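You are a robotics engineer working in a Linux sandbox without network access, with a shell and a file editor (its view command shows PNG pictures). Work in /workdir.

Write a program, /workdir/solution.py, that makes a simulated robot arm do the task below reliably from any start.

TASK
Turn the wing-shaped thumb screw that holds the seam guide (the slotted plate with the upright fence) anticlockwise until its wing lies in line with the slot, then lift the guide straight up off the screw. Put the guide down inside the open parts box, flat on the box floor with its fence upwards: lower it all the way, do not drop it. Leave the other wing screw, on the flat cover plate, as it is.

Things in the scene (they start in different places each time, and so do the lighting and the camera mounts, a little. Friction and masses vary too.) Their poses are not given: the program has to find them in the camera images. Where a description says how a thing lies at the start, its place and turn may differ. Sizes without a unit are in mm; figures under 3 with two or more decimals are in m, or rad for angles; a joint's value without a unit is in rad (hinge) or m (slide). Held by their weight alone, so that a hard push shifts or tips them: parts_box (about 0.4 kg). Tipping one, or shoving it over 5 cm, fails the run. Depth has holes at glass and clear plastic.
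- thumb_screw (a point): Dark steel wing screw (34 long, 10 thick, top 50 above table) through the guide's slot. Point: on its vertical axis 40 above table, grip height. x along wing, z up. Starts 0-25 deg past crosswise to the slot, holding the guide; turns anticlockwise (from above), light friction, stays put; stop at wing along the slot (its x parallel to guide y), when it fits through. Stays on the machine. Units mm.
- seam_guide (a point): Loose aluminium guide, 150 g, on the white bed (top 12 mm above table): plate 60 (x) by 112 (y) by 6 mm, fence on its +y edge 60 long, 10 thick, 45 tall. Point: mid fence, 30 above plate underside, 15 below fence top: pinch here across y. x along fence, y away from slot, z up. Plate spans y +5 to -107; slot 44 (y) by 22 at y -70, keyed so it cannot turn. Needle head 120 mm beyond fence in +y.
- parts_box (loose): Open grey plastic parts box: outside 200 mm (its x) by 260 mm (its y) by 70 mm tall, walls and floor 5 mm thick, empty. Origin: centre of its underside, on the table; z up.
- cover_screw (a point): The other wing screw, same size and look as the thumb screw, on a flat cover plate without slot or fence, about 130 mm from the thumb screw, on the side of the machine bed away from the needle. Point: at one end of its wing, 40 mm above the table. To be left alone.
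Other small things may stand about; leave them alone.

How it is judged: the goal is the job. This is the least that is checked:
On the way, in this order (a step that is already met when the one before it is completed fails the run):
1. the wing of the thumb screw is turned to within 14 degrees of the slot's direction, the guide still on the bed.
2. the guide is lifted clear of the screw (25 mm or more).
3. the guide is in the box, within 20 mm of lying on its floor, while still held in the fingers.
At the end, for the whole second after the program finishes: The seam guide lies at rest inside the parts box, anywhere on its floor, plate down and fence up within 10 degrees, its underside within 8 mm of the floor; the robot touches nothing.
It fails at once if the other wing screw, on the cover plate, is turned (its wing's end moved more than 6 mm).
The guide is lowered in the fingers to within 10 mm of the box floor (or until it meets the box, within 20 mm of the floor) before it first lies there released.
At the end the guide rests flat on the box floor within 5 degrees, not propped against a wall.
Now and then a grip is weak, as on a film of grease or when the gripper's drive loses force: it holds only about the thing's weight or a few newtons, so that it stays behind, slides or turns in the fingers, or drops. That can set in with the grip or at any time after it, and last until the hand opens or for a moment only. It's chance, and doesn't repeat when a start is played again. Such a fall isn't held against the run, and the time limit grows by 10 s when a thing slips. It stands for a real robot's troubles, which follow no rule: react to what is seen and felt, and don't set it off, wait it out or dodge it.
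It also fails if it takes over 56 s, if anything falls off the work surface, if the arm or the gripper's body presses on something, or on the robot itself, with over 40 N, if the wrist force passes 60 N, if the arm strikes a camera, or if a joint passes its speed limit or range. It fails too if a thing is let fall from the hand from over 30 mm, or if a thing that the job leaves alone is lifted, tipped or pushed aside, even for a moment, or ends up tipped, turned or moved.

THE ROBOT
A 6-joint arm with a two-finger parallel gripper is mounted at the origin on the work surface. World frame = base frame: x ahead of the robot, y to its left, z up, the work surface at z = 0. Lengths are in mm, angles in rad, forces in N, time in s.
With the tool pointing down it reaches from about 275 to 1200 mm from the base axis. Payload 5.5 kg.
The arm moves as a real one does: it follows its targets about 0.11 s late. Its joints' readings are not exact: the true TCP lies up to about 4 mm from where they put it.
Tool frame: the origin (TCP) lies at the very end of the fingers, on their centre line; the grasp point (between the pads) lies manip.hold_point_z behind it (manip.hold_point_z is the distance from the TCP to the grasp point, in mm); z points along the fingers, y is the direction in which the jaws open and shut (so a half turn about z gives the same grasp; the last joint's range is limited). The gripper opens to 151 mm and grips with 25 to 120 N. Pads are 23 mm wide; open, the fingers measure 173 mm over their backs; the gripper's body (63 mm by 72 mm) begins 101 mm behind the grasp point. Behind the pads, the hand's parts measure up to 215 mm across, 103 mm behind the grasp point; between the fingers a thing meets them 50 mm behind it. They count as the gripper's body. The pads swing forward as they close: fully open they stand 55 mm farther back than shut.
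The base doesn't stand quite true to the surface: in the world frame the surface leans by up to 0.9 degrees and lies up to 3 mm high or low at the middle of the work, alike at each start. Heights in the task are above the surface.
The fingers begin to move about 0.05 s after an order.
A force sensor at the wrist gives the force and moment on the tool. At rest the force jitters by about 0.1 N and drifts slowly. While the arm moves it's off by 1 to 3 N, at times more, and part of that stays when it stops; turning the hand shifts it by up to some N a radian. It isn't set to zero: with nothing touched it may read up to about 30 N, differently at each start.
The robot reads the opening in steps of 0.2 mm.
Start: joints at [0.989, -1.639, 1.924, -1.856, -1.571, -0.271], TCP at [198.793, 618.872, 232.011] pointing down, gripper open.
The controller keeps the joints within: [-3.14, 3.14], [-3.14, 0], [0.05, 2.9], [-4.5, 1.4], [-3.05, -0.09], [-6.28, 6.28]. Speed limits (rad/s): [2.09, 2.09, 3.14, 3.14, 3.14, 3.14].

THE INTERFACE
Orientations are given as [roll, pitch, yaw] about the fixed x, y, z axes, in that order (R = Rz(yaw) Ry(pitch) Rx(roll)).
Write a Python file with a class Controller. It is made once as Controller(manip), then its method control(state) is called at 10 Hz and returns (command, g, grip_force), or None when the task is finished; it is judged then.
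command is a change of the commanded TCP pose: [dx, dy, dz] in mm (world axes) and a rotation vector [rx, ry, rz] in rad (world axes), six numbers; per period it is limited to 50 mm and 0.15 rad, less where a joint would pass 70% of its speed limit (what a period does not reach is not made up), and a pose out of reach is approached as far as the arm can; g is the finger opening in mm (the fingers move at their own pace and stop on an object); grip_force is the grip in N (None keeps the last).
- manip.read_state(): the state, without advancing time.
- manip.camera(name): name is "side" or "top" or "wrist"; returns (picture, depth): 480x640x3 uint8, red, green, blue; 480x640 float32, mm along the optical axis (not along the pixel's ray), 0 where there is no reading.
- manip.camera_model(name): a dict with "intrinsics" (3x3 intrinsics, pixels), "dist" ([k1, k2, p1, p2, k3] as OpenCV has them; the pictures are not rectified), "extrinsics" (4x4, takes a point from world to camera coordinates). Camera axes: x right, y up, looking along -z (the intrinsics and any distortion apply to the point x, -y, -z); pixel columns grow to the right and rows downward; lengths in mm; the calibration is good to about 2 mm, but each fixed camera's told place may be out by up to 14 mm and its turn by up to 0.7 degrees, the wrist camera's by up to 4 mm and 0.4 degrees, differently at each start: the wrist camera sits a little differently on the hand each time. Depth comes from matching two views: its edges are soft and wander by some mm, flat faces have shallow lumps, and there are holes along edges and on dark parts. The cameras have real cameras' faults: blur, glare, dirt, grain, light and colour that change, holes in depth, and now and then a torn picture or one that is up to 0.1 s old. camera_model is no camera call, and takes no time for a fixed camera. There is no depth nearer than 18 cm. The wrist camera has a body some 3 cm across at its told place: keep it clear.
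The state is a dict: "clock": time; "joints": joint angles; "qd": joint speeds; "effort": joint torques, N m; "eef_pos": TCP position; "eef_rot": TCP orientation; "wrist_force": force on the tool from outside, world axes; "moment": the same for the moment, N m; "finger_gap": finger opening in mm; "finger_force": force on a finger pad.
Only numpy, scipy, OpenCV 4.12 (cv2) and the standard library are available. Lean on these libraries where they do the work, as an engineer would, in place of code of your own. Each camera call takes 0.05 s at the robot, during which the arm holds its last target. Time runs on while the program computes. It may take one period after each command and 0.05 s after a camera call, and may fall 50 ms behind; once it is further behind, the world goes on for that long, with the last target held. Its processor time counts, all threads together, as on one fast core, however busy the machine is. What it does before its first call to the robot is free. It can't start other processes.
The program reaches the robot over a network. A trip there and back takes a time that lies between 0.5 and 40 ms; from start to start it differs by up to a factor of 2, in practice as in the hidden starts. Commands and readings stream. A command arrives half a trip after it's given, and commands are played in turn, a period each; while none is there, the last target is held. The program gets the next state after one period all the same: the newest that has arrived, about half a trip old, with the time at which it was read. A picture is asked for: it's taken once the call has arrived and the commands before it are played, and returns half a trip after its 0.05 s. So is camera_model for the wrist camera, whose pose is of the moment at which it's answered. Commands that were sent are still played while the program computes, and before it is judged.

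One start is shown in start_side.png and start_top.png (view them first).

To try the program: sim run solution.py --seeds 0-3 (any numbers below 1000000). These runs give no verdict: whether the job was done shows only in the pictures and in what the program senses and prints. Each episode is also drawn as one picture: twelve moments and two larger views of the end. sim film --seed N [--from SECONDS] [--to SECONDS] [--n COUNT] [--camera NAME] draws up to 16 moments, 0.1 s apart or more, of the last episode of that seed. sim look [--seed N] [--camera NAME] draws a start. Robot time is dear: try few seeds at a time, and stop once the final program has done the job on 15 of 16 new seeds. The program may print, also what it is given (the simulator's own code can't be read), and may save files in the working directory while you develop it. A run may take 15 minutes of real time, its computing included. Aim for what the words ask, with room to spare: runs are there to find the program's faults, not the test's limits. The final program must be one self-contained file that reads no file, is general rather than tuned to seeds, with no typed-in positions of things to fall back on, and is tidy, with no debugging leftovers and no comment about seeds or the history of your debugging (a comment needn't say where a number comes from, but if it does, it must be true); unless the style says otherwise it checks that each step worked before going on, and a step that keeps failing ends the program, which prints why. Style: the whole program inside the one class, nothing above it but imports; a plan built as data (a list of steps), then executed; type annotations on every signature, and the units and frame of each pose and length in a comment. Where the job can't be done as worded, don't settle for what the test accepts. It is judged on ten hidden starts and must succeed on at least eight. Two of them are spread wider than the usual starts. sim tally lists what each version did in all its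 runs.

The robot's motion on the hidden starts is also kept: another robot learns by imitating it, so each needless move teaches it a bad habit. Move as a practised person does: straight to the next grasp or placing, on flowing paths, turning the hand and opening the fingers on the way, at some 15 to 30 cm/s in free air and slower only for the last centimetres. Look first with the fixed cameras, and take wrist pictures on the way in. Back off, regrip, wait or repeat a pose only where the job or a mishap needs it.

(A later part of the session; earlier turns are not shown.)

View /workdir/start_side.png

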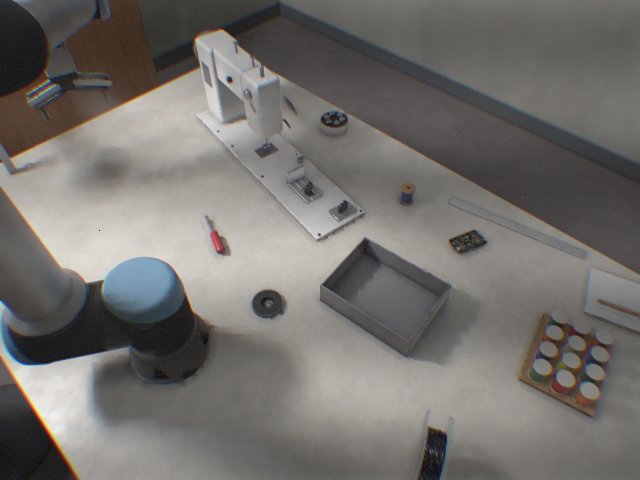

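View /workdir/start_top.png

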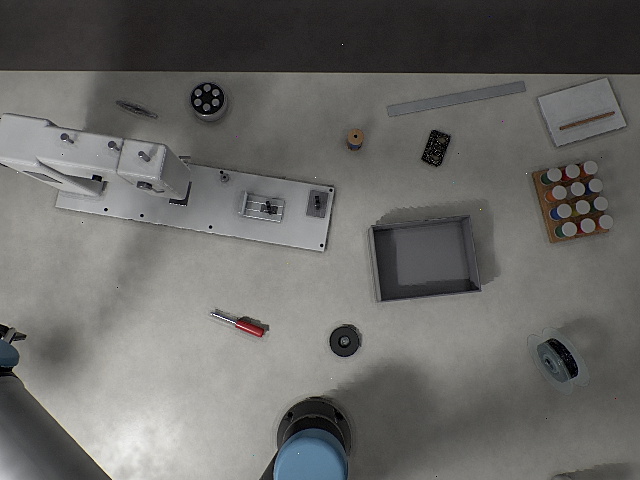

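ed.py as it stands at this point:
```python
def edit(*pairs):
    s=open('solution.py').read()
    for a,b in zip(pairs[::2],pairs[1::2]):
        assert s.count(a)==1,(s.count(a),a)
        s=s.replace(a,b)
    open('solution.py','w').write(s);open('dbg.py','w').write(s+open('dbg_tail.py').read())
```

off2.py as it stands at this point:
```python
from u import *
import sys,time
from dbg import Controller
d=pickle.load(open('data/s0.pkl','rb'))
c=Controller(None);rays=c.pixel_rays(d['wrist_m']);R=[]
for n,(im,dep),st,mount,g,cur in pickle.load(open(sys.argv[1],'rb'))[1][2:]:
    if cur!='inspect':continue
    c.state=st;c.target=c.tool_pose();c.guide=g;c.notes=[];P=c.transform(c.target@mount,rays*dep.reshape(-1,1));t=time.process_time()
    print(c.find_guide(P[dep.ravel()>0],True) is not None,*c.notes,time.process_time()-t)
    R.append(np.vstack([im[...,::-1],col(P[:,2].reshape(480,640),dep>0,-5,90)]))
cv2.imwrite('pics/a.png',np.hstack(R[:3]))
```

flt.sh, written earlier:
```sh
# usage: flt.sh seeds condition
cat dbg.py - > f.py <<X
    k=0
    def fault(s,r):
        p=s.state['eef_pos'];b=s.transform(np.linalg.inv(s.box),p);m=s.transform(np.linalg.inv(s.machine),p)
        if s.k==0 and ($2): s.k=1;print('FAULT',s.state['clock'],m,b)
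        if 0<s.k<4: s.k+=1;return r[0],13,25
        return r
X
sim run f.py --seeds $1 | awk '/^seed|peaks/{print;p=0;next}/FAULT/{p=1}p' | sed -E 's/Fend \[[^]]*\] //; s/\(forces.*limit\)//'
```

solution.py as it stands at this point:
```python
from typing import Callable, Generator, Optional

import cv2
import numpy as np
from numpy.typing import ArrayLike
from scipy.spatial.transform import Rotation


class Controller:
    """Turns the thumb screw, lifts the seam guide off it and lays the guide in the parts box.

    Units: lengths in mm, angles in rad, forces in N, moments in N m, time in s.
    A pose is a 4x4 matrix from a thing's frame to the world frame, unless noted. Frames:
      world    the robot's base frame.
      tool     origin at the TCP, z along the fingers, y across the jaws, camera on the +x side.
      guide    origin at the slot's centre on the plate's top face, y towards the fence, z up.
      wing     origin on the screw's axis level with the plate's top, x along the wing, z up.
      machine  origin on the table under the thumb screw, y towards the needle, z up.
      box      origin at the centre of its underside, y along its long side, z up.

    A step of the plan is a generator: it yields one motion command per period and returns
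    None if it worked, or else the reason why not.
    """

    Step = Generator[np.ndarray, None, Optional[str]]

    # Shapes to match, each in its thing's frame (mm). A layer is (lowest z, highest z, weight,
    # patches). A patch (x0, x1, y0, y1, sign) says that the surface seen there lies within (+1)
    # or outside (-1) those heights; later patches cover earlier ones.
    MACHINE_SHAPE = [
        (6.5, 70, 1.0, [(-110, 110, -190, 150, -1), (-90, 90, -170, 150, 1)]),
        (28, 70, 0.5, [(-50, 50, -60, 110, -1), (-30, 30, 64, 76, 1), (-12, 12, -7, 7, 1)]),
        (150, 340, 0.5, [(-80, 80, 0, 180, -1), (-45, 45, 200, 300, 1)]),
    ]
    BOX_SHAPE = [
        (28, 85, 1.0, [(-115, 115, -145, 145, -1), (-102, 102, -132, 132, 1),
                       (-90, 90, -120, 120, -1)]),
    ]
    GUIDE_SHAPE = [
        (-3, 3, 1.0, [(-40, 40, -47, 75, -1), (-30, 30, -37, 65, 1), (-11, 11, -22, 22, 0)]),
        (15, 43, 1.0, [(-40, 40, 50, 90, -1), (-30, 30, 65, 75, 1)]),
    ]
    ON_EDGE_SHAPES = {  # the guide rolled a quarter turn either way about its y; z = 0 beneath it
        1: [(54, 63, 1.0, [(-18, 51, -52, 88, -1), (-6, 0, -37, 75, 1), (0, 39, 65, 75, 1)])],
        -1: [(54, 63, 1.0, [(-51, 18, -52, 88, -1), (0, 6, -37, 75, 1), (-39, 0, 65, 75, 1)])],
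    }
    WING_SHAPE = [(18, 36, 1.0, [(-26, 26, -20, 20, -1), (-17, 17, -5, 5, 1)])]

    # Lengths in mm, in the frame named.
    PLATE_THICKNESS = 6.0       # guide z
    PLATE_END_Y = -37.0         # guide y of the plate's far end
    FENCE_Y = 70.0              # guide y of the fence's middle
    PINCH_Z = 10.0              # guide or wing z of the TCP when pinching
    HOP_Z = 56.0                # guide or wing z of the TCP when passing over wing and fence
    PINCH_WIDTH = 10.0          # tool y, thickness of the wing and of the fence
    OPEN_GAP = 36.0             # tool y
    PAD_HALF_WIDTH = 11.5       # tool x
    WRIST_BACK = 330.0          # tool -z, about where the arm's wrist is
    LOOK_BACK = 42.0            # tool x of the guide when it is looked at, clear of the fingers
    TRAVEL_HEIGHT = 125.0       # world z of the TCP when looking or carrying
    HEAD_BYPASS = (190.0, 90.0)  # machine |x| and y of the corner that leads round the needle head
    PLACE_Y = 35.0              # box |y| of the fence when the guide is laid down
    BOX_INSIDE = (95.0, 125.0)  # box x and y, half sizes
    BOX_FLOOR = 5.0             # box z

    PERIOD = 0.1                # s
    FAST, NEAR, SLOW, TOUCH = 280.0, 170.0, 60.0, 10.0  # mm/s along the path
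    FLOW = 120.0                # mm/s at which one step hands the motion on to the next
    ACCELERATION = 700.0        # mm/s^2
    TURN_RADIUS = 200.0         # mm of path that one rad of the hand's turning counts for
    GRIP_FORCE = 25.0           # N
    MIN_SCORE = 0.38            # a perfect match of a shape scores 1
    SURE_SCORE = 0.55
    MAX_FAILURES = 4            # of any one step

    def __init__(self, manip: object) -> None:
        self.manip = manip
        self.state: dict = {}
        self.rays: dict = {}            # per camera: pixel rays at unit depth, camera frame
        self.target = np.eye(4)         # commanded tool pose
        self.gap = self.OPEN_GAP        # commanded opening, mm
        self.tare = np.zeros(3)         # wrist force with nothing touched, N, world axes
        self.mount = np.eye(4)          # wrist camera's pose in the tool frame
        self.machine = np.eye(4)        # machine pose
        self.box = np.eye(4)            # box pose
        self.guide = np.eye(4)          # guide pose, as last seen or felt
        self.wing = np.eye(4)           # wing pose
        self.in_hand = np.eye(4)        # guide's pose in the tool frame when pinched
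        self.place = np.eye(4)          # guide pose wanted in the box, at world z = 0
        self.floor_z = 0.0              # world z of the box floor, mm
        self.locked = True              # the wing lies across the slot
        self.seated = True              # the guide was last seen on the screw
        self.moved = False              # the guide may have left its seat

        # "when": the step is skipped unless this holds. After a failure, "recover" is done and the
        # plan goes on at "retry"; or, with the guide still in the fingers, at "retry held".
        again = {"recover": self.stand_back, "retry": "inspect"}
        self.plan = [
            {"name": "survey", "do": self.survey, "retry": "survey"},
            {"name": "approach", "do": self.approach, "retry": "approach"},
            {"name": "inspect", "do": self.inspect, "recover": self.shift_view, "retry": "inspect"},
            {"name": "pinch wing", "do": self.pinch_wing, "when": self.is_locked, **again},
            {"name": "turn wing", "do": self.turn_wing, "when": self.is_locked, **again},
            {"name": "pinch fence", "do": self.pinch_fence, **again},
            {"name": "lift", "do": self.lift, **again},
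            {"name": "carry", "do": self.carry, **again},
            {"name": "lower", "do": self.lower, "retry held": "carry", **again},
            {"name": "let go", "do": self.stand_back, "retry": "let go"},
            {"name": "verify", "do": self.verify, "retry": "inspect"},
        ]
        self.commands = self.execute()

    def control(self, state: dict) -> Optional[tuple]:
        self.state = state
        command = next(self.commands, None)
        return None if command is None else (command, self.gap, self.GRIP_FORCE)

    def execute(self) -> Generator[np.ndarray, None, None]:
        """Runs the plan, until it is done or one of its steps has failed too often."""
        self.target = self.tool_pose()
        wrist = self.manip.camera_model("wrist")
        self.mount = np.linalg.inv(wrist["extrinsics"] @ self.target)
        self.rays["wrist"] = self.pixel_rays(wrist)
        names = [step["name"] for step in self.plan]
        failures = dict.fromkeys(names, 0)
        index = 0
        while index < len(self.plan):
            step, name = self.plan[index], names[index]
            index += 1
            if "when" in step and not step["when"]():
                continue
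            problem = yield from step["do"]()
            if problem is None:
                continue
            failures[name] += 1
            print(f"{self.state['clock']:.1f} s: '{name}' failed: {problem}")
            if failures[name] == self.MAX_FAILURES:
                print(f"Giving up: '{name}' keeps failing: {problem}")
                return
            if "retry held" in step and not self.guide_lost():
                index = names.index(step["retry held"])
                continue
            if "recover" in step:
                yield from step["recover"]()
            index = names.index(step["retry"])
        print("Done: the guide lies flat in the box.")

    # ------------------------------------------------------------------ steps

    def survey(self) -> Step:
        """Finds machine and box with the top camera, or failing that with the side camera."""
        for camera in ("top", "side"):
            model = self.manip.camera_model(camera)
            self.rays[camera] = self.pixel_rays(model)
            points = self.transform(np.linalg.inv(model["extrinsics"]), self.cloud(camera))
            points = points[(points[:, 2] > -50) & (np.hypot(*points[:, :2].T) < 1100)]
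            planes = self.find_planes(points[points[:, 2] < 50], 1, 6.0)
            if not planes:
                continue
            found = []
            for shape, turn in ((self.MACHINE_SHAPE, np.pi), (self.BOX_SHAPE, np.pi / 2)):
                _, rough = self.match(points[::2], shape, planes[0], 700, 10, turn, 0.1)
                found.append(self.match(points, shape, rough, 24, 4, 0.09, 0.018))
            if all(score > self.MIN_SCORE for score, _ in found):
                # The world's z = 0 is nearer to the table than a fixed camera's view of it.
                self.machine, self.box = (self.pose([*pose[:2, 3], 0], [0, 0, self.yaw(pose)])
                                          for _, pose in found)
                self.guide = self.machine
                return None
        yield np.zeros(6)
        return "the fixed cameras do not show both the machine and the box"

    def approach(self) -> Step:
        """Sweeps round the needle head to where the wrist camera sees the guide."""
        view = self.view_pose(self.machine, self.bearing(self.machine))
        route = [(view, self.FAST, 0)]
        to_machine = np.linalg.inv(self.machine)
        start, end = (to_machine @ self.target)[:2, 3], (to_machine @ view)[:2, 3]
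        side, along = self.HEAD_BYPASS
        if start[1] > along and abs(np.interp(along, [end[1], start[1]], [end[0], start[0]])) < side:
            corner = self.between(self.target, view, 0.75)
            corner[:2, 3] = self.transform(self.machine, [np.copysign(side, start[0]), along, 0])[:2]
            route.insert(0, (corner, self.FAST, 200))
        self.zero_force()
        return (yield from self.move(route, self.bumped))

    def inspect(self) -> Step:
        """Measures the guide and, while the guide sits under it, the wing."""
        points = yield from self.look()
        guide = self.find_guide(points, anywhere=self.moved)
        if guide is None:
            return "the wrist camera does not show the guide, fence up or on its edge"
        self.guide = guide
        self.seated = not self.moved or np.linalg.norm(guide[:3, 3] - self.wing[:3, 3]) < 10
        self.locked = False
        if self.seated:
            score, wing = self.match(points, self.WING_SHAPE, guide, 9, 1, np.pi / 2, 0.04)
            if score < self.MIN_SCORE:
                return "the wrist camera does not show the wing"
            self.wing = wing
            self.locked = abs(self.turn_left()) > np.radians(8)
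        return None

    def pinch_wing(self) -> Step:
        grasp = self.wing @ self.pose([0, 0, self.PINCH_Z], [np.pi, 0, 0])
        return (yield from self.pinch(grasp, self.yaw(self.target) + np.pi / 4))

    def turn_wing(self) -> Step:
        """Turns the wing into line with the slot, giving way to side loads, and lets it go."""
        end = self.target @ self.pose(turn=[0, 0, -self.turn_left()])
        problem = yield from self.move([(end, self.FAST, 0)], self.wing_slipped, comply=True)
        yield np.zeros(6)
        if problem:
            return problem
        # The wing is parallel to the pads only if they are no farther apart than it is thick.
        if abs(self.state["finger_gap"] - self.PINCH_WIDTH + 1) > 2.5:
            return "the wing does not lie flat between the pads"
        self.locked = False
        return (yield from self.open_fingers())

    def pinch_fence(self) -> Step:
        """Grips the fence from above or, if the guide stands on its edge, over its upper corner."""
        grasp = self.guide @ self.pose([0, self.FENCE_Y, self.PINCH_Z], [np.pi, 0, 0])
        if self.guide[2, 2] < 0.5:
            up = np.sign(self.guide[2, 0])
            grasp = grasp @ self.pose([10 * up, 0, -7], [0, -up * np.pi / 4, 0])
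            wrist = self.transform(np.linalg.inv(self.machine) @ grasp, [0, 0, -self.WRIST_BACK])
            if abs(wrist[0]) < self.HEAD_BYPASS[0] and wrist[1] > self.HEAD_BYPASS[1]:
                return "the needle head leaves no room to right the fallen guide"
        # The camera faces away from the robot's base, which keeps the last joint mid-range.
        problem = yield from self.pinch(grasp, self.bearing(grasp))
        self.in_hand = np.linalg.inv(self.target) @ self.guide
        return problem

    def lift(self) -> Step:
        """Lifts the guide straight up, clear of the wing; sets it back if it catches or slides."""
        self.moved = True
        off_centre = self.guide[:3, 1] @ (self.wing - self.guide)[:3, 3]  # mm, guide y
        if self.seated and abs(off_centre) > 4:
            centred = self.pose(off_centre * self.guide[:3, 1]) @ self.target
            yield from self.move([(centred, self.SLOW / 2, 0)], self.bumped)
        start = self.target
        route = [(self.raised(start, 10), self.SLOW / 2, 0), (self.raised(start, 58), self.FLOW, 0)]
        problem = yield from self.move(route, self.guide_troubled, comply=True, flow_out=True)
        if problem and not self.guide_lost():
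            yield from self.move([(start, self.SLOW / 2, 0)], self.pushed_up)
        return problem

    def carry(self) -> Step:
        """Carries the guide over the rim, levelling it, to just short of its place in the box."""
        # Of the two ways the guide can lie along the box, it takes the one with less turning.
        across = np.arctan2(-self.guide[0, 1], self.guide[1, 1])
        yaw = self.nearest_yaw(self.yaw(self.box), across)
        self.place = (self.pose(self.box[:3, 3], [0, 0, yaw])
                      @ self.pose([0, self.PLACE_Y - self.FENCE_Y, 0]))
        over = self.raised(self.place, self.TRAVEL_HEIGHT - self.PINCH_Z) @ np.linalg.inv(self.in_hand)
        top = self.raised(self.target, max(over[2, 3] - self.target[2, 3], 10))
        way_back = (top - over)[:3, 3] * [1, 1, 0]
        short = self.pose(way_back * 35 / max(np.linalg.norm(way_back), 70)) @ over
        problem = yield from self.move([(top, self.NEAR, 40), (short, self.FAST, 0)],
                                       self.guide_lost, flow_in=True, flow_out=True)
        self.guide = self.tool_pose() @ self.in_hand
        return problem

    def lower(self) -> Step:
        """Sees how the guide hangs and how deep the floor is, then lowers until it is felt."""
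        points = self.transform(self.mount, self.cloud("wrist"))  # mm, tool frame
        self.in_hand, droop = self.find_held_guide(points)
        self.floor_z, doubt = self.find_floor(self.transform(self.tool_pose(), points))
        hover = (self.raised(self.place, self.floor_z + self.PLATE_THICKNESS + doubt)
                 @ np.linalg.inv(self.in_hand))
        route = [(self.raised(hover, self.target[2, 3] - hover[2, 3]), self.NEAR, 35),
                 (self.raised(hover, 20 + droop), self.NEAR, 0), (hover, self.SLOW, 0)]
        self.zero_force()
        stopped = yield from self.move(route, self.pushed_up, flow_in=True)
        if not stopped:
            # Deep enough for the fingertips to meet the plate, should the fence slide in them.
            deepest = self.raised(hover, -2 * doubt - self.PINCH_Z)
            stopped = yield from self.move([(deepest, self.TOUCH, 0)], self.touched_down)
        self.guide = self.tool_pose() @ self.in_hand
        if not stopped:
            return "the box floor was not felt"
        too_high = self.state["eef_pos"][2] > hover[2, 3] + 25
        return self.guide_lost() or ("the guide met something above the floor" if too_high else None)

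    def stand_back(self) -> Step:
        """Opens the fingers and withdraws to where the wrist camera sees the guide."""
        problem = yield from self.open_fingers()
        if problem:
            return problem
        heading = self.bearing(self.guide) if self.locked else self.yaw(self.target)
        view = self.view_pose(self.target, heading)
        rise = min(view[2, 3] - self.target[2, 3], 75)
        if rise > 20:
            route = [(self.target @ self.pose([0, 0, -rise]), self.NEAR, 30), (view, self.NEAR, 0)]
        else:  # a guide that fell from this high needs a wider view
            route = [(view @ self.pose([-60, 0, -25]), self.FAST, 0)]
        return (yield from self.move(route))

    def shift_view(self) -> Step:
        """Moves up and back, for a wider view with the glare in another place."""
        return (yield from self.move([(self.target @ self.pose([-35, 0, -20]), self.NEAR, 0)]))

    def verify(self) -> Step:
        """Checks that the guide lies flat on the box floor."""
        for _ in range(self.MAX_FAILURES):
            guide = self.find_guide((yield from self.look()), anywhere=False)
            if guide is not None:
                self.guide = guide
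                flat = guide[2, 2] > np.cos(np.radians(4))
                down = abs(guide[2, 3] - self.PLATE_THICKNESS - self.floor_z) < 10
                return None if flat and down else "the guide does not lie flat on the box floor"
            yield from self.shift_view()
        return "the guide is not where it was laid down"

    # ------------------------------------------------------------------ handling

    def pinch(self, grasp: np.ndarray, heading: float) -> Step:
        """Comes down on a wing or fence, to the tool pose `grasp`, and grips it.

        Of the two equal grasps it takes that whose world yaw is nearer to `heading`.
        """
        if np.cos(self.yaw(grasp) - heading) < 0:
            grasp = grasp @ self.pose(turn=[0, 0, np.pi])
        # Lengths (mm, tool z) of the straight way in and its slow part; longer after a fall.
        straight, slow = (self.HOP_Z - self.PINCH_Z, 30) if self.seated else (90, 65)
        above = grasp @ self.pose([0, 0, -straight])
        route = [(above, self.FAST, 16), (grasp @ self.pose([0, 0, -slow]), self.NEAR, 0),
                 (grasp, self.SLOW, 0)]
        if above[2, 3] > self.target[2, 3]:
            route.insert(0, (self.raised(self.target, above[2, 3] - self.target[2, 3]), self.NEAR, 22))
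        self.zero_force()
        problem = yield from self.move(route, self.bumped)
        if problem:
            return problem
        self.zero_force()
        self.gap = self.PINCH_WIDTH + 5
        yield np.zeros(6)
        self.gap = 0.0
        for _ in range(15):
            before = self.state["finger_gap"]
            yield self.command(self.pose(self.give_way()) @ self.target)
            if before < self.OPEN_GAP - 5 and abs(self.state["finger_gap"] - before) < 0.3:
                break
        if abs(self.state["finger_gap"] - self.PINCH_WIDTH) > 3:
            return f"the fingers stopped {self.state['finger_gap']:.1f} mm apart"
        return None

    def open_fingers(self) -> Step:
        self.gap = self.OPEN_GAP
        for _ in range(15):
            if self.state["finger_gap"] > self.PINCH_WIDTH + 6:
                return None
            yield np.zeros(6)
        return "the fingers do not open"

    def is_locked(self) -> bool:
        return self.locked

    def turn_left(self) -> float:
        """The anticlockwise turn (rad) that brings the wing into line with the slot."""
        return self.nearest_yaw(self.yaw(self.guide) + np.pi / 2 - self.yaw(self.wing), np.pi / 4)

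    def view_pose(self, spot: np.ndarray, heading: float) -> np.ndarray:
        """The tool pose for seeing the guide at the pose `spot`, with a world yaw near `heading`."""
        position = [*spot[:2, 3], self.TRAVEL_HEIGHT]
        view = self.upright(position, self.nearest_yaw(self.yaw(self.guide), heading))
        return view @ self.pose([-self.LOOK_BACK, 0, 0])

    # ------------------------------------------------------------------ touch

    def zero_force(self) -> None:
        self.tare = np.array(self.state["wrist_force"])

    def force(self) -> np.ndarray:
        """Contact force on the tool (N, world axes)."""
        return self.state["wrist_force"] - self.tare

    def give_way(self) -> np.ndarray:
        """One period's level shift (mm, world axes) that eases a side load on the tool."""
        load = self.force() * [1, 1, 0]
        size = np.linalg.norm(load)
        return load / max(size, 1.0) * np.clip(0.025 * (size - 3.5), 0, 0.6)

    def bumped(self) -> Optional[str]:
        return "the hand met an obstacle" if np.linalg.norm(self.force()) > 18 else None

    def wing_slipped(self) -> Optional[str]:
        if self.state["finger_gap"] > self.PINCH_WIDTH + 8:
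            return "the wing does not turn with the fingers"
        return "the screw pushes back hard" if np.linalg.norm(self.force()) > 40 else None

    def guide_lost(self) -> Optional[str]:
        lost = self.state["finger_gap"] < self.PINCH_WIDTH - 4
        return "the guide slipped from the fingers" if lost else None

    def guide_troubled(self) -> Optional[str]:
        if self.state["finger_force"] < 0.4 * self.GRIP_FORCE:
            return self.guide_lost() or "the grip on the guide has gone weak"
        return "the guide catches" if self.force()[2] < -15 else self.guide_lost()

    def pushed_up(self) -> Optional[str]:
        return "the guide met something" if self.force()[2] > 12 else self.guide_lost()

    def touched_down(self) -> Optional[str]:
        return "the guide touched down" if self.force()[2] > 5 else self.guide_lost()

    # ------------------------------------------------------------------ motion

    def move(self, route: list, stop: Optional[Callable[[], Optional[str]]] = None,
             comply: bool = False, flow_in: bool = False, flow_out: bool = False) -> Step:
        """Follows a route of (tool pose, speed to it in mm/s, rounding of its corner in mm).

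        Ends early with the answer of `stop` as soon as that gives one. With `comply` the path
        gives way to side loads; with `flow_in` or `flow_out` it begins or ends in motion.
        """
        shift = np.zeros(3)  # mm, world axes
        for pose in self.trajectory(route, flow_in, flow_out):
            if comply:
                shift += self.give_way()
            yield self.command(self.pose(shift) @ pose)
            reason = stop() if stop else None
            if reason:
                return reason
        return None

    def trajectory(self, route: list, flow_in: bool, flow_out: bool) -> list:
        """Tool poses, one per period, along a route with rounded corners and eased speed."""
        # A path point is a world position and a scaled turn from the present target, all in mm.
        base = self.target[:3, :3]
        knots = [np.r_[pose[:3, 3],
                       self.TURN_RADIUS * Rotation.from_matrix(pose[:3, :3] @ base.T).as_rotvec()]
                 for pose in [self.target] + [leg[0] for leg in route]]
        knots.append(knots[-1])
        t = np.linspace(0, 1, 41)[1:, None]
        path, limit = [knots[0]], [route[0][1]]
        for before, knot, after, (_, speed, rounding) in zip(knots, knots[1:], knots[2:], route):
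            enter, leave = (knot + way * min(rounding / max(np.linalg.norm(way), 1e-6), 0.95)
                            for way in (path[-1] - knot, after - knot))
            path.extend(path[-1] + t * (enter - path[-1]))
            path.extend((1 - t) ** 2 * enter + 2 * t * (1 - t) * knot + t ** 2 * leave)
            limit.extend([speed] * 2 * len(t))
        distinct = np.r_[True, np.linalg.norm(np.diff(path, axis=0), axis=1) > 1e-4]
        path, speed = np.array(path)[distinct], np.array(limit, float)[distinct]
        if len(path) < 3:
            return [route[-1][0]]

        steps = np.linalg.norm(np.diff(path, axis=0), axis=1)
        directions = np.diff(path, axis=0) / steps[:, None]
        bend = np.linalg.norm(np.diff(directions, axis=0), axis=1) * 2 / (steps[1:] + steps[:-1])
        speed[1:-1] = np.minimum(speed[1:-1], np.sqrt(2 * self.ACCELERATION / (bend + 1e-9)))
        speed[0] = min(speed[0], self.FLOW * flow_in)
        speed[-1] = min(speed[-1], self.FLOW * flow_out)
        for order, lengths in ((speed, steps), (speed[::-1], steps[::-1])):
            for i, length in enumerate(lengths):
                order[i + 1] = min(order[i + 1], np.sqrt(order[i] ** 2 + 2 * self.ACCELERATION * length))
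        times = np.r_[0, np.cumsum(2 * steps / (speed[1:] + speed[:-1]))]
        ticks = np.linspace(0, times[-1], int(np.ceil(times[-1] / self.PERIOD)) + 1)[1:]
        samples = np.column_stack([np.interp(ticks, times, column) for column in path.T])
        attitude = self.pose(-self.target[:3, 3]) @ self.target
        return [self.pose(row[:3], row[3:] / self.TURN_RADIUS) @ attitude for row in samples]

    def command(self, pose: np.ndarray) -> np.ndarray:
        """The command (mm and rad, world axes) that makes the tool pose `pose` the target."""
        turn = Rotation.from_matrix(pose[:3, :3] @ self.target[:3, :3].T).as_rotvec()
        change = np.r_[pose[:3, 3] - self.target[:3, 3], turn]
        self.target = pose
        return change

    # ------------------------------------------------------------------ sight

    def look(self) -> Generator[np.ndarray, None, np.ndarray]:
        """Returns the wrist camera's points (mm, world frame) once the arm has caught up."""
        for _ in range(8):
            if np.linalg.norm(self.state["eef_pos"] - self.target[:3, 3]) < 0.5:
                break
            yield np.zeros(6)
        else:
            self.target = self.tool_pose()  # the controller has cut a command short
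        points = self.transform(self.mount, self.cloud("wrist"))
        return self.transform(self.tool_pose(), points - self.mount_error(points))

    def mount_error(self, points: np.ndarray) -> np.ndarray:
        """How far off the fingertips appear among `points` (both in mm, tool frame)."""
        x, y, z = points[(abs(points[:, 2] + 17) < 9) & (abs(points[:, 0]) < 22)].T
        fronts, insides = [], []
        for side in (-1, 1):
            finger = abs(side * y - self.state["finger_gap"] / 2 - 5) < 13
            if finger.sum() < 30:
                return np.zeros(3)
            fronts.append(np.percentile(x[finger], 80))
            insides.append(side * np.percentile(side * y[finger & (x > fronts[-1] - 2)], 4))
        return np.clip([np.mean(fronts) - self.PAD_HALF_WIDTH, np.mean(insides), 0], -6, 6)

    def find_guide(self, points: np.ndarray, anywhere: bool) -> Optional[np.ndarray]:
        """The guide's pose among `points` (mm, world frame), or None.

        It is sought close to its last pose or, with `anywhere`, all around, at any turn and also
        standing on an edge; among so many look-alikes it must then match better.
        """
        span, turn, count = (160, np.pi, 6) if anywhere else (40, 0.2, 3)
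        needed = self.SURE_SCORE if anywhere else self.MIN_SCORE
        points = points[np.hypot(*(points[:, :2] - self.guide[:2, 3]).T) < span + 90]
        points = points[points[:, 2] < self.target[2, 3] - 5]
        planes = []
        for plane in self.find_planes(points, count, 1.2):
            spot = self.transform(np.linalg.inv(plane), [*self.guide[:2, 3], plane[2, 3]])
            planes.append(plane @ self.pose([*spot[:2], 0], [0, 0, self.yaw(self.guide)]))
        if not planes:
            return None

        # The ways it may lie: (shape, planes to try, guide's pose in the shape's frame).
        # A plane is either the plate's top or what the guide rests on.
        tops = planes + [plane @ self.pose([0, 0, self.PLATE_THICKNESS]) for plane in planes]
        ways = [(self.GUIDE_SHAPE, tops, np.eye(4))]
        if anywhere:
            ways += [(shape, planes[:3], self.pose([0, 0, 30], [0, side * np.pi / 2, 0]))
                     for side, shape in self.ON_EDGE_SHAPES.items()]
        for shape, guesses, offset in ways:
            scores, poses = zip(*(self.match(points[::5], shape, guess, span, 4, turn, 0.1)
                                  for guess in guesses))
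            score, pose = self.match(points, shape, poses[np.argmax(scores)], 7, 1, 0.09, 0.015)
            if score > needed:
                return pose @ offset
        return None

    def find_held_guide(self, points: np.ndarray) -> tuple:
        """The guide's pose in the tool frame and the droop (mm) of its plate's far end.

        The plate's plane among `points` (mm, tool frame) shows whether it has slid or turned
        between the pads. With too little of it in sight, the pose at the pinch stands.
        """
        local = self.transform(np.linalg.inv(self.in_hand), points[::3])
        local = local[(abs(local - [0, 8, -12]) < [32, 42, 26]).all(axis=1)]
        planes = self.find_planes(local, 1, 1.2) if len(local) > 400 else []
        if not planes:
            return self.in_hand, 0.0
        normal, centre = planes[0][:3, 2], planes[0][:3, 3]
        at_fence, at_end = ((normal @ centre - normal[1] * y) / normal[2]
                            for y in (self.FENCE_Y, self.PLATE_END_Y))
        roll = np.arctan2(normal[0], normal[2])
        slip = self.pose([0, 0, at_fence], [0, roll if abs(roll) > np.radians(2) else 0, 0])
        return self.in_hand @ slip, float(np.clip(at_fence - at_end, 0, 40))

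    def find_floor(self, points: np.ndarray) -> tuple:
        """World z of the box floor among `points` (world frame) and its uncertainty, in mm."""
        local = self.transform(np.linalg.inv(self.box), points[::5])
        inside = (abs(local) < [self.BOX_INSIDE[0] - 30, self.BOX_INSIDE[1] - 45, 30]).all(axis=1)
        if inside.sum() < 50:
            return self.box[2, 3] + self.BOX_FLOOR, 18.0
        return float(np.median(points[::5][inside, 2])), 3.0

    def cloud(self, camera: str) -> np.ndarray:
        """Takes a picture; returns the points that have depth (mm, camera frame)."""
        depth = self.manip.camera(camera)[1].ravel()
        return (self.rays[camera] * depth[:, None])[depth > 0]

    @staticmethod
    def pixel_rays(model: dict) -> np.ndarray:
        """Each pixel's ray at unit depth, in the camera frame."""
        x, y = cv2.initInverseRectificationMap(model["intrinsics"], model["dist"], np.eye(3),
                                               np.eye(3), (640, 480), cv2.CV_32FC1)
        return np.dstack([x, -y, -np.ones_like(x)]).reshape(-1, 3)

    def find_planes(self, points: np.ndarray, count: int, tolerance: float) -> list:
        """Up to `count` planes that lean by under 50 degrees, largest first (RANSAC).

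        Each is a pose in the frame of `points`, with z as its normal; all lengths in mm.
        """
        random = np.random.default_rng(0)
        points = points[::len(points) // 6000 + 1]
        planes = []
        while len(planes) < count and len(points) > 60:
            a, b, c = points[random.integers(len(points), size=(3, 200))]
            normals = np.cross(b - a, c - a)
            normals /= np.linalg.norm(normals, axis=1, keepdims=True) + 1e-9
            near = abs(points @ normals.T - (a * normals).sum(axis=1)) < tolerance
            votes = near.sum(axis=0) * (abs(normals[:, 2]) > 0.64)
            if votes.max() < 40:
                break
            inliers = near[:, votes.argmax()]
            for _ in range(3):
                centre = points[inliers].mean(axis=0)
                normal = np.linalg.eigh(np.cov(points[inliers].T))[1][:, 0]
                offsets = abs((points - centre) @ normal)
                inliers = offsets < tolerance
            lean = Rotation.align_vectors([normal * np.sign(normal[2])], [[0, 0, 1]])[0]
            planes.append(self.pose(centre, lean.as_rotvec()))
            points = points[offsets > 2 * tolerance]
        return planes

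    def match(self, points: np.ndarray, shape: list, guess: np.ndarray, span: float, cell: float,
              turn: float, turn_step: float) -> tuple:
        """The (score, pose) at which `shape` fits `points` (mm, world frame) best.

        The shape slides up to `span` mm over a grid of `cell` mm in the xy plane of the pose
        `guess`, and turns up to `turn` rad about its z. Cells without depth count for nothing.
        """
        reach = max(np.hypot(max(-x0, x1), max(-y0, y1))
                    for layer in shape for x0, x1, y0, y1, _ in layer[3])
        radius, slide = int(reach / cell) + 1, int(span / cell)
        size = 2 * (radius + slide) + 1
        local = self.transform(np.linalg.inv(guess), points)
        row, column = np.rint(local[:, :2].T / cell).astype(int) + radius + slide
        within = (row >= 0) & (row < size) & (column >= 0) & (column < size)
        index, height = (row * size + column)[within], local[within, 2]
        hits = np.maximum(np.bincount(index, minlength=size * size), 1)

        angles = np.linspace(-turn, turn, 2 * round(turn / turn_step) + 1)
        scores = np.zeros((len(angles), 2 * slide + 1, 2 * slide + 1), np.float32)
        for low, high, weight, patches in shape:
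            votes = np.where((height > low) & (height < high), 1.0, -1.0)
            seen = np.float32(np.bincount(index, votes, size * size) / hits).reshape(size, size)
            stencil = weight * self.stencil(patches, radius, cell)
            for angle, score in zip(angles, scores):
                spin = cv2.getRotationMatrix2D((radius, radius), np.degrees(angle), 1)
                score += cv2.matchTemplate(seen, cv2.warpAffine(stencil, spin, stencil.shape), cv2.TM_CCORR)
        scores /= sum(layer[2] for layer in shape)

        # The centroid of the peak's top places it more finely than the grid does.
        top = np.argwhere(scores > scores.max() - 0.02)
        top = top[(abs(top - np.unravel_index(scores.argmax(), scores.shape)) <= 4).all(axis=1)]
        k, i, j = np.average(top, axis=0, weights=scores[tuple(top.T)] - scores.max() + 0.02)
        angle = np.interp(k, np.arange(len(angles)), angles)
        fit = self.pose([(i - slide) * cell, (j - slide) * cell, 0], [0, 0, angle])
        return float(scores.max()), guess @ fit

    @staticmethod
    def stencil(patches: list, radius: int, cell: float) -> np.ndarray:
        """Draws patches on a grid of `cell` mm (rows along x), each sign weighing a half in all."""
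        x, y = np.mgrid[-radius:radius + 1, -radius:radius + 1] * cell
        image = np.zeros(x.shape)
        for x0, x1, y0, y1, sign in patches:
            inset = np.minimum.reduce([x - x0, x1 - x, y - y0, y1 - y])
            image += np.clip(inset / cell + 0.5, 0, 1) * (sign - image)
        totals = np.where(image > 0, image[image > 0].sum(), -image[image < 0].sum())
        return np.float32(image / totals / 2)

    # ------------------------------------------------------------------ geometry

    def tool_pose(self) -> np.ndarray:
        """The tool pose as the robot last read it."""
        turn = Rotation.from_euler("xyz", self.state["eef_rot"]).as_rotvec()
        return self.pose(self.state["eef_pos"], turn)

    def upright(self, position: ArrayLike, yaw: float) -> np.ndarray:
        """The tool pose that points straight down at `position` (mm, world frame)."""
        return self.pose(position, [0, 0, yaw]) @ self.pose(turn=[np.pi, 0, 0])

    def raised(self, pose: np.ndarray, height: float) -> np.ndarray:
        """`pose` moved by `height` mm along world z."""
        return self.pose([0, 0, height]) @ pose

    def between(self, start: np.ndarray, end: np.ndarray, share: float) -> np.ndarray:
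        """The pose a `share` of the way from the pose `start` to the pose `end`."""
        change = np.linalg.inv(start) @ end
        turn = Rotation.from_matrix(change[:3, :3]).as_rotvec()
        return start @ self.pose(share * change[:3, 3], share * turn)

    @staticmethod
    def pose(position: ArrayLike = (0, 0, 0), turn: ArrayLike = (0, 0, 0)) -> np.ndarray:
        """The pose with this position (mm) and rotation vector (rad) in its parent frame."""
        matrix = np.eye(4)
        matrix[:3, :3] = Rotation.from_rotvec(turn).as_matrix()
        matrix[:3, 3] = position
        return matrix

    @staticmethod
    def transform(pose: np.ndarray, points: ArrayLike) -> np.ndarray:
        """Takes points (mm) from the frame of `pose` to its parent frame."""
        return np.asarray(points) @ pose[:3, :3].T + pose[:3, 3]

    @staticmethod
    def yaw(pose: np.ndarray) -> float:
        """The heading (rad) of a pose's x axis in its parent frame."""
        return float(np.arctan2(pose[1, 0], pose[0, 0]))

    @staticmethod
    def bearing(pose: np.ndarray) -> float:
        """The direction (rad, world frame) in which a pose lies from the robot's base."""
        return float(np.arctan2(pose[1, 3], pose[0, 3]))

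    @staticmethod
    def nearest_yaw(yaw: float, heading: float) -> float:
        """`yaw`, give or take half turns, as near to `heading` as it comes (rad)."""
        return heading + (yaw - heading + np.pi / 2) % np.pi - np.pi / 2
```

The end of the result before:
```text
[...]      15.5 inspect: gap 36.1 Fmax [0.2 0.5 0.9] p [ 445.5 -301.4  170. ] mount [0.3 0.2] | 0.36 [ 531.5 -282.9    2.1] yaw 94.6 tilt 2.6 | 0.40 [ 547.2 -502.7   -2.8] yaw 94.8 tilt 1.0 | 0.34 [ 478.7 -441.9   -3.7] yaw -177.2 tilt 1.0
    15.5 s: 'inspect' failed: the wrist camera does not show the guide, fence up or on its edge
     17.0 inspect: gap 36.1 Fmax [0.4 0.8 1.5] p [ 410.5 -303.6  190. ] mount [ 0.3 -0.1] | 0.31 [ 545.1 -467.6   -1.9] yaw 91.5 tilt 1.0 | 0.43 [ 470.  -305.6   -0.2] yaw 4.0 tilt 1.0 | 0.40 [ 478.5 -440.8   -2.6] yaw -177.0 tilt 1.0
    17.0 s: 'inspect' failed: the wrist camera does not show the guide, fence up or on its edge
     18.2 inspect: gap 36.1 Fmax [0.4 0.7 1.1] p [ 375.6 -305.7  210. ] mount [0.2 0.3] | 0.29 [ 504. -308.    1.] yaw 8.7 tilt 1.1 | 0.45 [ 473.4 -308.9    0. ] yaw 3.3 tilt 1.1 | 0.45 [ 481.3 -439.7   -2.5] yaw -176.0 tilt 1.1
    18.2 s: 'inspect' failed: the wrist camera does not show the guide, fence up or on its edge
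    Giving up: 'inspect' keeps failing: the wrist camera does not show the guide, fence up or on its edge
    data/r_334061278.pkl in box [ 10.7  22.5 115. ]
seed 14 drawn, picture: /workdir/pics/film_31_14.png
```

```bash
cd /workdir; python3 - <<'E'
from ed import edit
edit('''(-6, 0, -37, 75, 1), (0, 39, 65, 75, 1)])],''','''(-6, 0, -37, 75, 1), (0, 39, 65, 75, 1)]),
            (20, 80, 1.0, [(-10, 4, -60, -42, -1), (44, 62, 61, 79, -1),
                           (-6, 0, -37, 75, 1), (0, 39, 65, 75, 1)])],''',
'''(0, 6, -37, 75, 1), (-39, 0, 65, 75, 1)])],''','''(0, 6, -37, 75, 1), (-39, 0, 65, 75, 1)]),
             (20, 80, 1.0, [(-4, 10, -60, -42, -1), (-62, -44, 61, 79, -1),
                            (0, 6, -37, 75, 1), (-39, 0, 65, 75, 1)])],''')
E
export OMP_NUM_THREADS=1; for f in 98040655 393221110 334061278; do python3 off2.py data/r_$f.pkl; echo; done
```

View /workdir/pics/a.png

```text
False | 0.36 [ 602.  -278.1    1.6] yaw -87.9 tilt 2.2 | 0.46 [ 625.9 -214.6   -1.7] yaw 93.5 tilt 0.1 | 0.41 [ 599.3 -241.2   -1.7] yaw 72.9 tilt 0.1 0.769523151
False | 0.31 [ 637.8 -301.8    1.3] yaw 2.7 tilt 0.9 | 0.49 [ 528.9 -222.4   -3.7] yaw 108.2 tilt 0.7 | 0.49 [ 532.8 -227.4   -3.8] yaw 107.3 tilt 0.7 0.767800681
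False | 0.36 [ 638.2 -304.6    1.6] yaw 3.4 tilt 0.6 | 0.40 [ 530.  -221.2   -3.7] yaw 116.3 tilt 0.6 | 0.51 [ 492.5 -232.9   -3.9] yaw -74.2 tilt 0.6 0.7741413549999998
True | 0.37 [ 704.3 -140.7   -3. ] yaw 9.4 tilt 0.8 | 0.52 [ 631.9 -229.4    6.7] yaw 93.5 tilt 3.4 | 0.56 [ 628.5 -235.7    6.3] yaw 92.9 tilt 3.4 0.7822491020000002
True | 0.39 [ 705.5 -138.8   -2.1] yaw 9.7 tilt 1.0 | 0.46 [ 665.6 -249.6    6.3] yaw -178.6 tilt 1.7 | 0.58 [ 631.2 -226.4    7.4] yaw 90.3 tilt 1.7 0.7962990820000004

True | 0.48 [515.8 321.8  15.1] yaw -96.0 tilt 0.5 | 0.40 [565.1 296.6  15.1] yaw 99.7 tilt 0.5 | 0.86 [536.1 216.   14.3] yaw 2.0 tilt 0.5 0.7027003789999999
False | 0.44 [517.5 324.4  15.2] yaw -99.1 tilt 1.8 | 0.39 [465.6 275.2  15.1] yaw -78.2 tilt 0.9 | 0.51 [536.1 219.1  14.5] yaw 1.5 tilt 0.9 0.646220636

False | 0.20 [ 560.9 -436.6   30.2] yaw -175.6 tilt 7.3 | 0.34 [ 586.2 -503.7   -6.5] yaw 117.0 tilt 2.4 | 0.33 [ 489.5 -504.2   -2.5] yaw -115.3 tilt 0.3 0.78118742
False | 0.30 [ 542.3 -468.    -0.9] yaw 92.9 tilt 1.8 | 0.32 [ 460.5 -267.4   -5.2] yaw -173.4 tilt 1.1 | 0.36 [ 501.9 -505.    -2.6] yaw -113.4 tilt 1.8 0.7718084939999998
False | 0.34 [ 511.  -283.4    0.2] yaw -87.1 tilt 1.1 | 0.38 [ 463.9 -269.4    0.3] yaw -175.3 tilt 1.1 | 0.33 [ 470.1 -268.2    0.4] yaw -178.2 tilt 1.1 0.5584604290000001
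False | 0.29 [ 504.1 -308.5    1. ] yaw 8.6 tilt 1.1 | 0.35 [ 465.8 -270.1    0.2] yaw -176.3 tilt 1.2 | 0.34 [ 559.6 -389.6   63.2] yaw -18.9 tilt 1.7 0.5515880640000002
```

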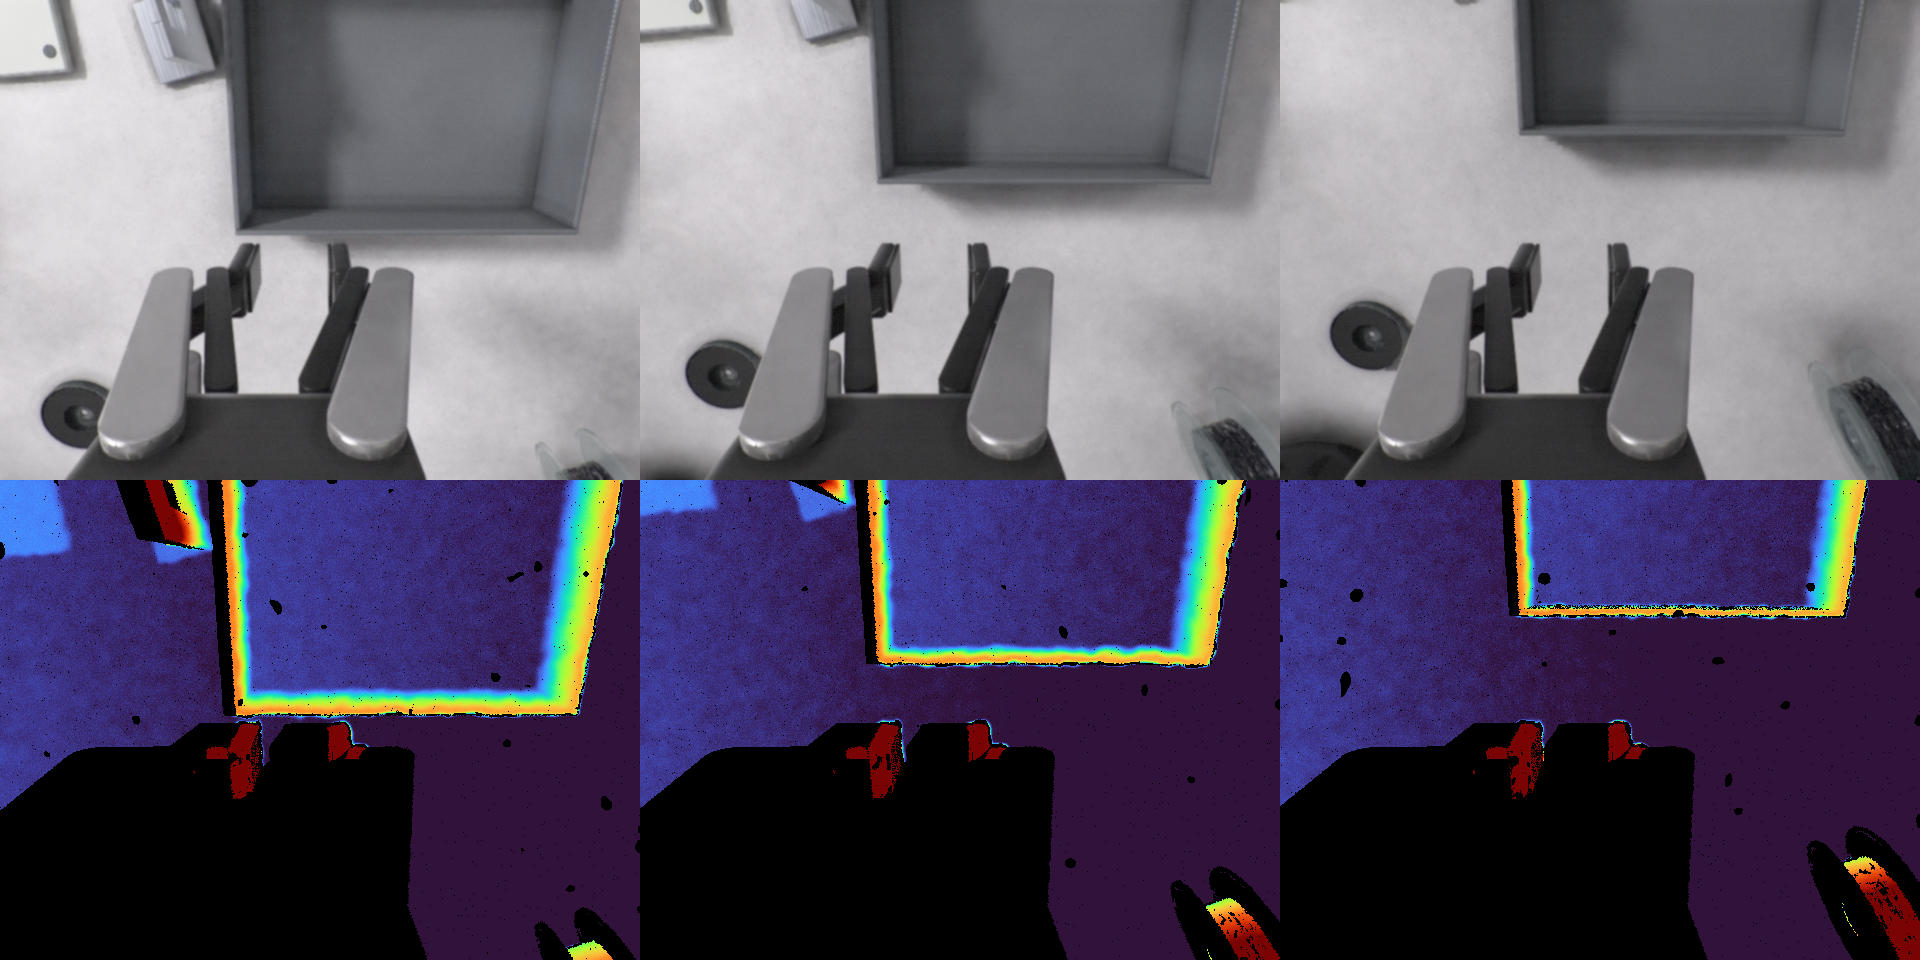

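```bash
cd /workdir; python3 - <<'E'
from ed import edit
edit('[-60, 0, -25]','[-25, 0, -45]','[-35, 0, -20]','[-20, 0, -30]',
'''    MIN_SCORE = 0.38            # a perfect match of a shape scores 1
    SURE_SCORE = 0.55
''','''    # Scores needed (a perfect match is 1): in general, for the guide where it was put down, and
    # for a fallen guide, which box corners and screws resemble.
    MIN_SCORE, GOOD_SCORE, SURE_SCORE = 0.38, 0.52, 0.65
''',
'''        guide = self.find_guide(points, anywhere=self.moved)
''','''        guide = self.find_guide(points, anywhere=False) if self.seated else None
        if guide is None and self.moved:
            guide = self.find_guide(points, anywhere=True)
''',
'''self.SURE_SCORE if anywhere else self.MIN_SCORE''','''self.SURE_SCORE if anywhere else self.GOOD_SCORE if self.moved else self.MIN_SCORE''',
'''standing on an edge; among so many look-alikes it must then match better.''','standing on an edge.',
'''        # Of the two ways the guide can lie along the box, it takes the one with less turning.
        across = np.arctan2(-self.guide[0, 1], self.guide[1, 1])
        yaw = self.nearest_yaw(self.yaw(self.box), across)
''','''        self.seated = False
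        # Of the two ways the guide can lie along the box, it takes the one with less turning.
        yaw = self.nearest_yaw(self.yaw(self.box), self.across_slot())
''',
'''self.nearest_yaw(self.yaw(self.guide), heading)''','''self.nearest_yaw(self.across_slot(), heading)''',
'''    def turn_left(''','''    def across_slot(self) -> float:
        """The world yaw (rad) square to the slot, however the guide is rolled about it."""
        return float(np.arctan2(-self.guide[0, 1], self.guide[1, 1]))

    def turn_left(''',
'# the guide was last seen on the screw','# the guide is thought to be on the screw',
'# the guide may have left its seat','# a lift of the guide has been begun',
'''            return "the wing does not turn with the fingers"''','''            return "the wing does not turn with the fingers"''')
s=open('solution.py').read().replace('turn_left','turn_needed');open('solution.py','w').write(s);edit()
E
bash flt.sh 15 "s.cur=='carry' and m[1]<-70";  bash flt.sh 7 "s.cur=='carry' and b[1]<390"; bash flt.sh 16 "s.cur=='carry' and b[1]<150"; bash flt.sh 17 "s.cur=='lower' and p[2]<100"; sed -i 's/r\[0\],13,25/r[0],(30 if "wing" in s.cur else 13),25/' flt.sh; bash flt.sh 18 "s.cur=='turn wing' and s.state['eef_rot'][2]>.6"
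```

```text
seed 15: ran (20.33 s, 3.86 s of it while the program computed)
  peaks : {'wrist_N': 12.36, 'joint_speed': 0.45}
    FAULT 11.55 [  7.  -81.3 124.9] [ 44.5 301.  124.9]
     12.1 carry: gap 0.0 Fmax [1.4 2.7 2.2] p [532.1 -73.6 125. ]
    12.1 s: 'carry' failed: the guide slipped from the fingers
     13.2 inspect: gap 36.1 Fmax [1.1 0.2 1.3] p [ 459.5 -106.4  170. ] mount [ 1.5 -4.6] | 0.46 [538.9 -82.2   0.9] yaw -15.3 tilt 1.1 | 0.41 [500.  -90.9   1.1] yaw -1.0 tilt 1.1 | 0.57 [494.6 -82.8  13.7] yaw -9.1 tilt 0.9
    13.2 s: 'inspect' failed: the wrist camera does not show the guide, fence up or on its edge
     14.8 inspect: gap 36.1 Fmax [1.4 0.4 1.5] p [ 439.4 -105.6  200. ] mount [ 1.9 -4.7] | 0.47 [537.6 -83.    0.8] yaw -14.1 tilt 1.0 | 0.42 [500.  -88.2   1. ] yaw -2.6 tilt 1.0 | 0.56 [495.  -82.3  12.2] yaw -8.1 tilt 1.4
    14.8 s: 'inspect' failed: the wrist camera does not show the guide, fence up or on its edge
     16.4 inspect: gap 36.1 Fmax [0.5 0.7 1.2] p [ 419.4 -104.7  229.9] mount [ 1.6 -4.6] | 0.42 [537.6 -82.2   1. ] yaw -17.9 tilt 1.5 | 0.36 [ 400.9 -151.8    5. ] yaw -179.4 tilt 1.5 | 0.54 [495.6 -81.1   9.9] yaw -7.4 tilt 2.1
    16.4 s: 'inspect' failed: the wrist camera does not show the guide, fence up or on its edge
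     18.1 inspect: gap 36.1 Fmax [1.  0.4 1.8] p [ 399.4 -103.9  259.9] mount [ 1.7 -4.8] | 0.42 [539.5 -83.5   0. ] yaw -15.4 tilt 0.5 | 0.33 [ 426.7 -123.2    9.1] yaw -88.0 tilt 2.2 | 0.46 [496.6 -80.5   9.8] yaw -6.5 tilt 2.2
    18.1 s: 'inspect' failed: the wrist camera does not show the guide, fence up or on its edge
    Giving up: 'inspect' keeps failing: the wrist camera does not show the guide, fence up or on its edge
    data/r_775203737.pkl in box [ 18.9  97.4 114.7]
seed 15 drawn, picture: /workdir/pics/film_32_15.png
seed 7: ran (26.72 s, 0.89 s of it while the program computed)
  peaks : {'wrist_N': 21.6, 'joint_speed': 0.44}
    FAULT 15.575 [ -26.  -257.9  124.9] [ 37.2 381.4 124.9]
     16.1 carry: gap 0.0 Fmax [1.8 1.4 1.8] p [ 549.8 -152.   125. ]
    16.1 s: 'carry' failed: the guide slipped from the fingers
     17.2 inspect: gap 36.1 Fmax [1.4 0.3 0.6] p [ 476.3 -178.3  170. ] mount [ 0.6 -1.8] | 0.77 [ 559.9 -169.9    2.6] yaw -21.7 tilt 0.6
     20.1 pinch fence: gap 8.8 Fmax [2.3 1.  3. ] p [ 586.1 -105.    12.5]
     21.0 lift: gap 8.8 Fmax [0.7 0.8 3.7] p [ 585.8 -104.9   56.8]
     22.3 carry: gap 8.8 Fmax [0.8 1.9 1.9] p [ 523.1 -307.   124.9]
     23.9 lower: gap 8.8 Fmax [0.7 2.2 1.8] p [ 506.6 -360.9   13.6] held [ 0.  70.   8.9] [ 0.  0. -1.] 1.0 floor [-2.5  3. ]
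     25.1 let go: gap 36.1 Fmax [ 2.1  4.3 17.5] p [ 469.8 -357.1  120.5]
     25.3 verify: gap 36.1 Fmax [0.9 1.6 1.2] p [ 464.7 -356.5  125. ] mount [ 0.9 -1.7] | 0.86 [ 500.6 -431.5    2.8] yaw -5.3 tilt 0.9
    Done: the guide lies flat in the box.
    data/r_973154405.pkl in box [  1.3 -36.2   2.8]
seed 7 drawn, picture: /workdir/pics/film_33_7.png
seed 16: ran (22.62 s, 0.97 s of it while the program computed)
  peaks : {'wrist_N': 17.64, 'joint_speed': 0.45}
    FAULT 12.1333 [ -13.8 -348.3  124.9] [ -2.3 141.7 124.9]
     12.3 carry: gap 12.9 Fmax [1.2 2.9 3. ] p [ 451.6 -202.7  125.1]
     12.7 lower: gap 0.0 Fmax [1.2 2.  1. ] p [ 445.7 -247.5  117.3] held [ 0. 70. 32.] [ 0.  0. -1.] 0.0 floor [4. 3.]
    12.7 s: 'lower' failed: the guide slipped from the fingers
     13.7 inspect: gap 36.1 Fmax [1.1 1.3 1.8] p [ 402.6 -251.2  125.1] mount [-0.6 -0.7] | 0.79 [ 430.8 -297.9    8.4] yaw -1.6 tilt 1.6
     16.4 pinch fence: gap 8.6 Fmax [1.5 1.  3.3] p [ 432.9 -228.5   20.6]
     17.3 lift: gap 8.6 Fmax [0.5 0.9 4.2] p [ 432.6 -228.2   64.8]
     17.8 carry: gap 8.6 Fmax [0.3 1.6 1.4] p [ 435.8 -236.8  121. ]
     19.8 lower: gap 8.6 Fmax [1.  1.5 2.3] p [ 443.9 -259.2   20. ] held [-0.  70.  10.3] [ 0.  0. -1.] 0.0 floor [7.7 3. ]
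     21.0 let go: gap 36.1 Fmax [ 1.8  1.5 12.5] p [ 407.6 -253.4  121.2]
     21.2 verify: gap 36.1 Fmax [0.6 0.5 0.4] p [ 402.5 -252.5  125. ] mount [-0.3 -1.3] | 0.88 [ 433.  -329.4    9.3] yaw -9.1 tilt 0.8
    Done: the guide lies flat in the box.
    data/r_766243507.pkl in box [  0.6 -36.2   9.3]
seed 16 drawn, picture: /workdir/pics/film_34_16.png
seed 17: stopped at 13.30 s: the force at the wrist passed 60 N (13.3 s, 0.38 s of it while the program computed)
  peaks : {'wrist_N': 65.37, 'joint_speed': 0.45}
    FAULT 12.9333 [ -71.4 -366.3   89.1] [ 0.2 35.5 89.1]
seed 17 drawn, picture: /workdir/pics/film_35_17.png
seed 18: ran (21.92 s, 0.48 s of it while the program computed)
  peaks : {'wrist_N': 20.74, 'joint_speed': 0.45}
    FAULT 5.7 [ -5.8 -15.9  32.3] [163.7 416.2  32.3]
      6.0 turn wing: gap 29.9 Fmax [5.6 5.7 9.1] p [527.7 207.1  32. ]
    6.0 s: 'turn wing' failed: the wing does not turn with the fingers
      8.3 inspect: gap 36.1 Fmax [0.2 0.1 0. ] p [486.8 214.6 124.8] mount [-0.8  0.1] | 0.81 [529.8 207.7  21.9] yaw -9.5 tilt 0.7 | 0.87 [527.3 207.8  21.9] yaw 48.1 tilt 0.7
     10.6 pinch wing: gap 8.4 Fmax [1.1 5.2 6. ] p [528.  207.3  32.3]
     11.8 turn wing: gap 25.3 Fmax [6.  5.7 7.2] p [527.5 207.2  31.9]
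     14.6 pinch fence: gap 8.6 Fmax [1.4 1.5 2.4] p [541.6 276.6  32.8]
     15.5 lift: gap 8.6 Fmax [0.8 1.2 3.4] p [541.3 276.6  75.3]
     17.5 carry: gap 8.6 Fmax [1.4 2.5 2.6] p [ 442.6 -138.   124.9]
     19.1 lower: gap 8.6 Fmax [1.  3.4 2.6] p [ 428.6 -195.9   18.8] held [ 0.  70.   9.5] [ 0.  0. -1.] 0.2 floor [2.6 3. ]
     20.2 let go: gap 36.1 Fmax [ 2.3  2.9 13.2] p [ 393.6 -201.9  120.2]
     20.4 verify: gap 36.1 Fmax [0.6 1.6 2.8] p [ 387.4 -202.8  124.9] mount [-0.5 -0.1] | 0.86 [ 440.3 -265.7    7.9] yaw 9.0 tilt 0.9
    Done: the guide lies flat in the box.
    data/r_259701559.pkl in box [  0.2 -35.8   7.9]
seed 18 drawn, picture: /workdir/pics/film_36_18.png
```

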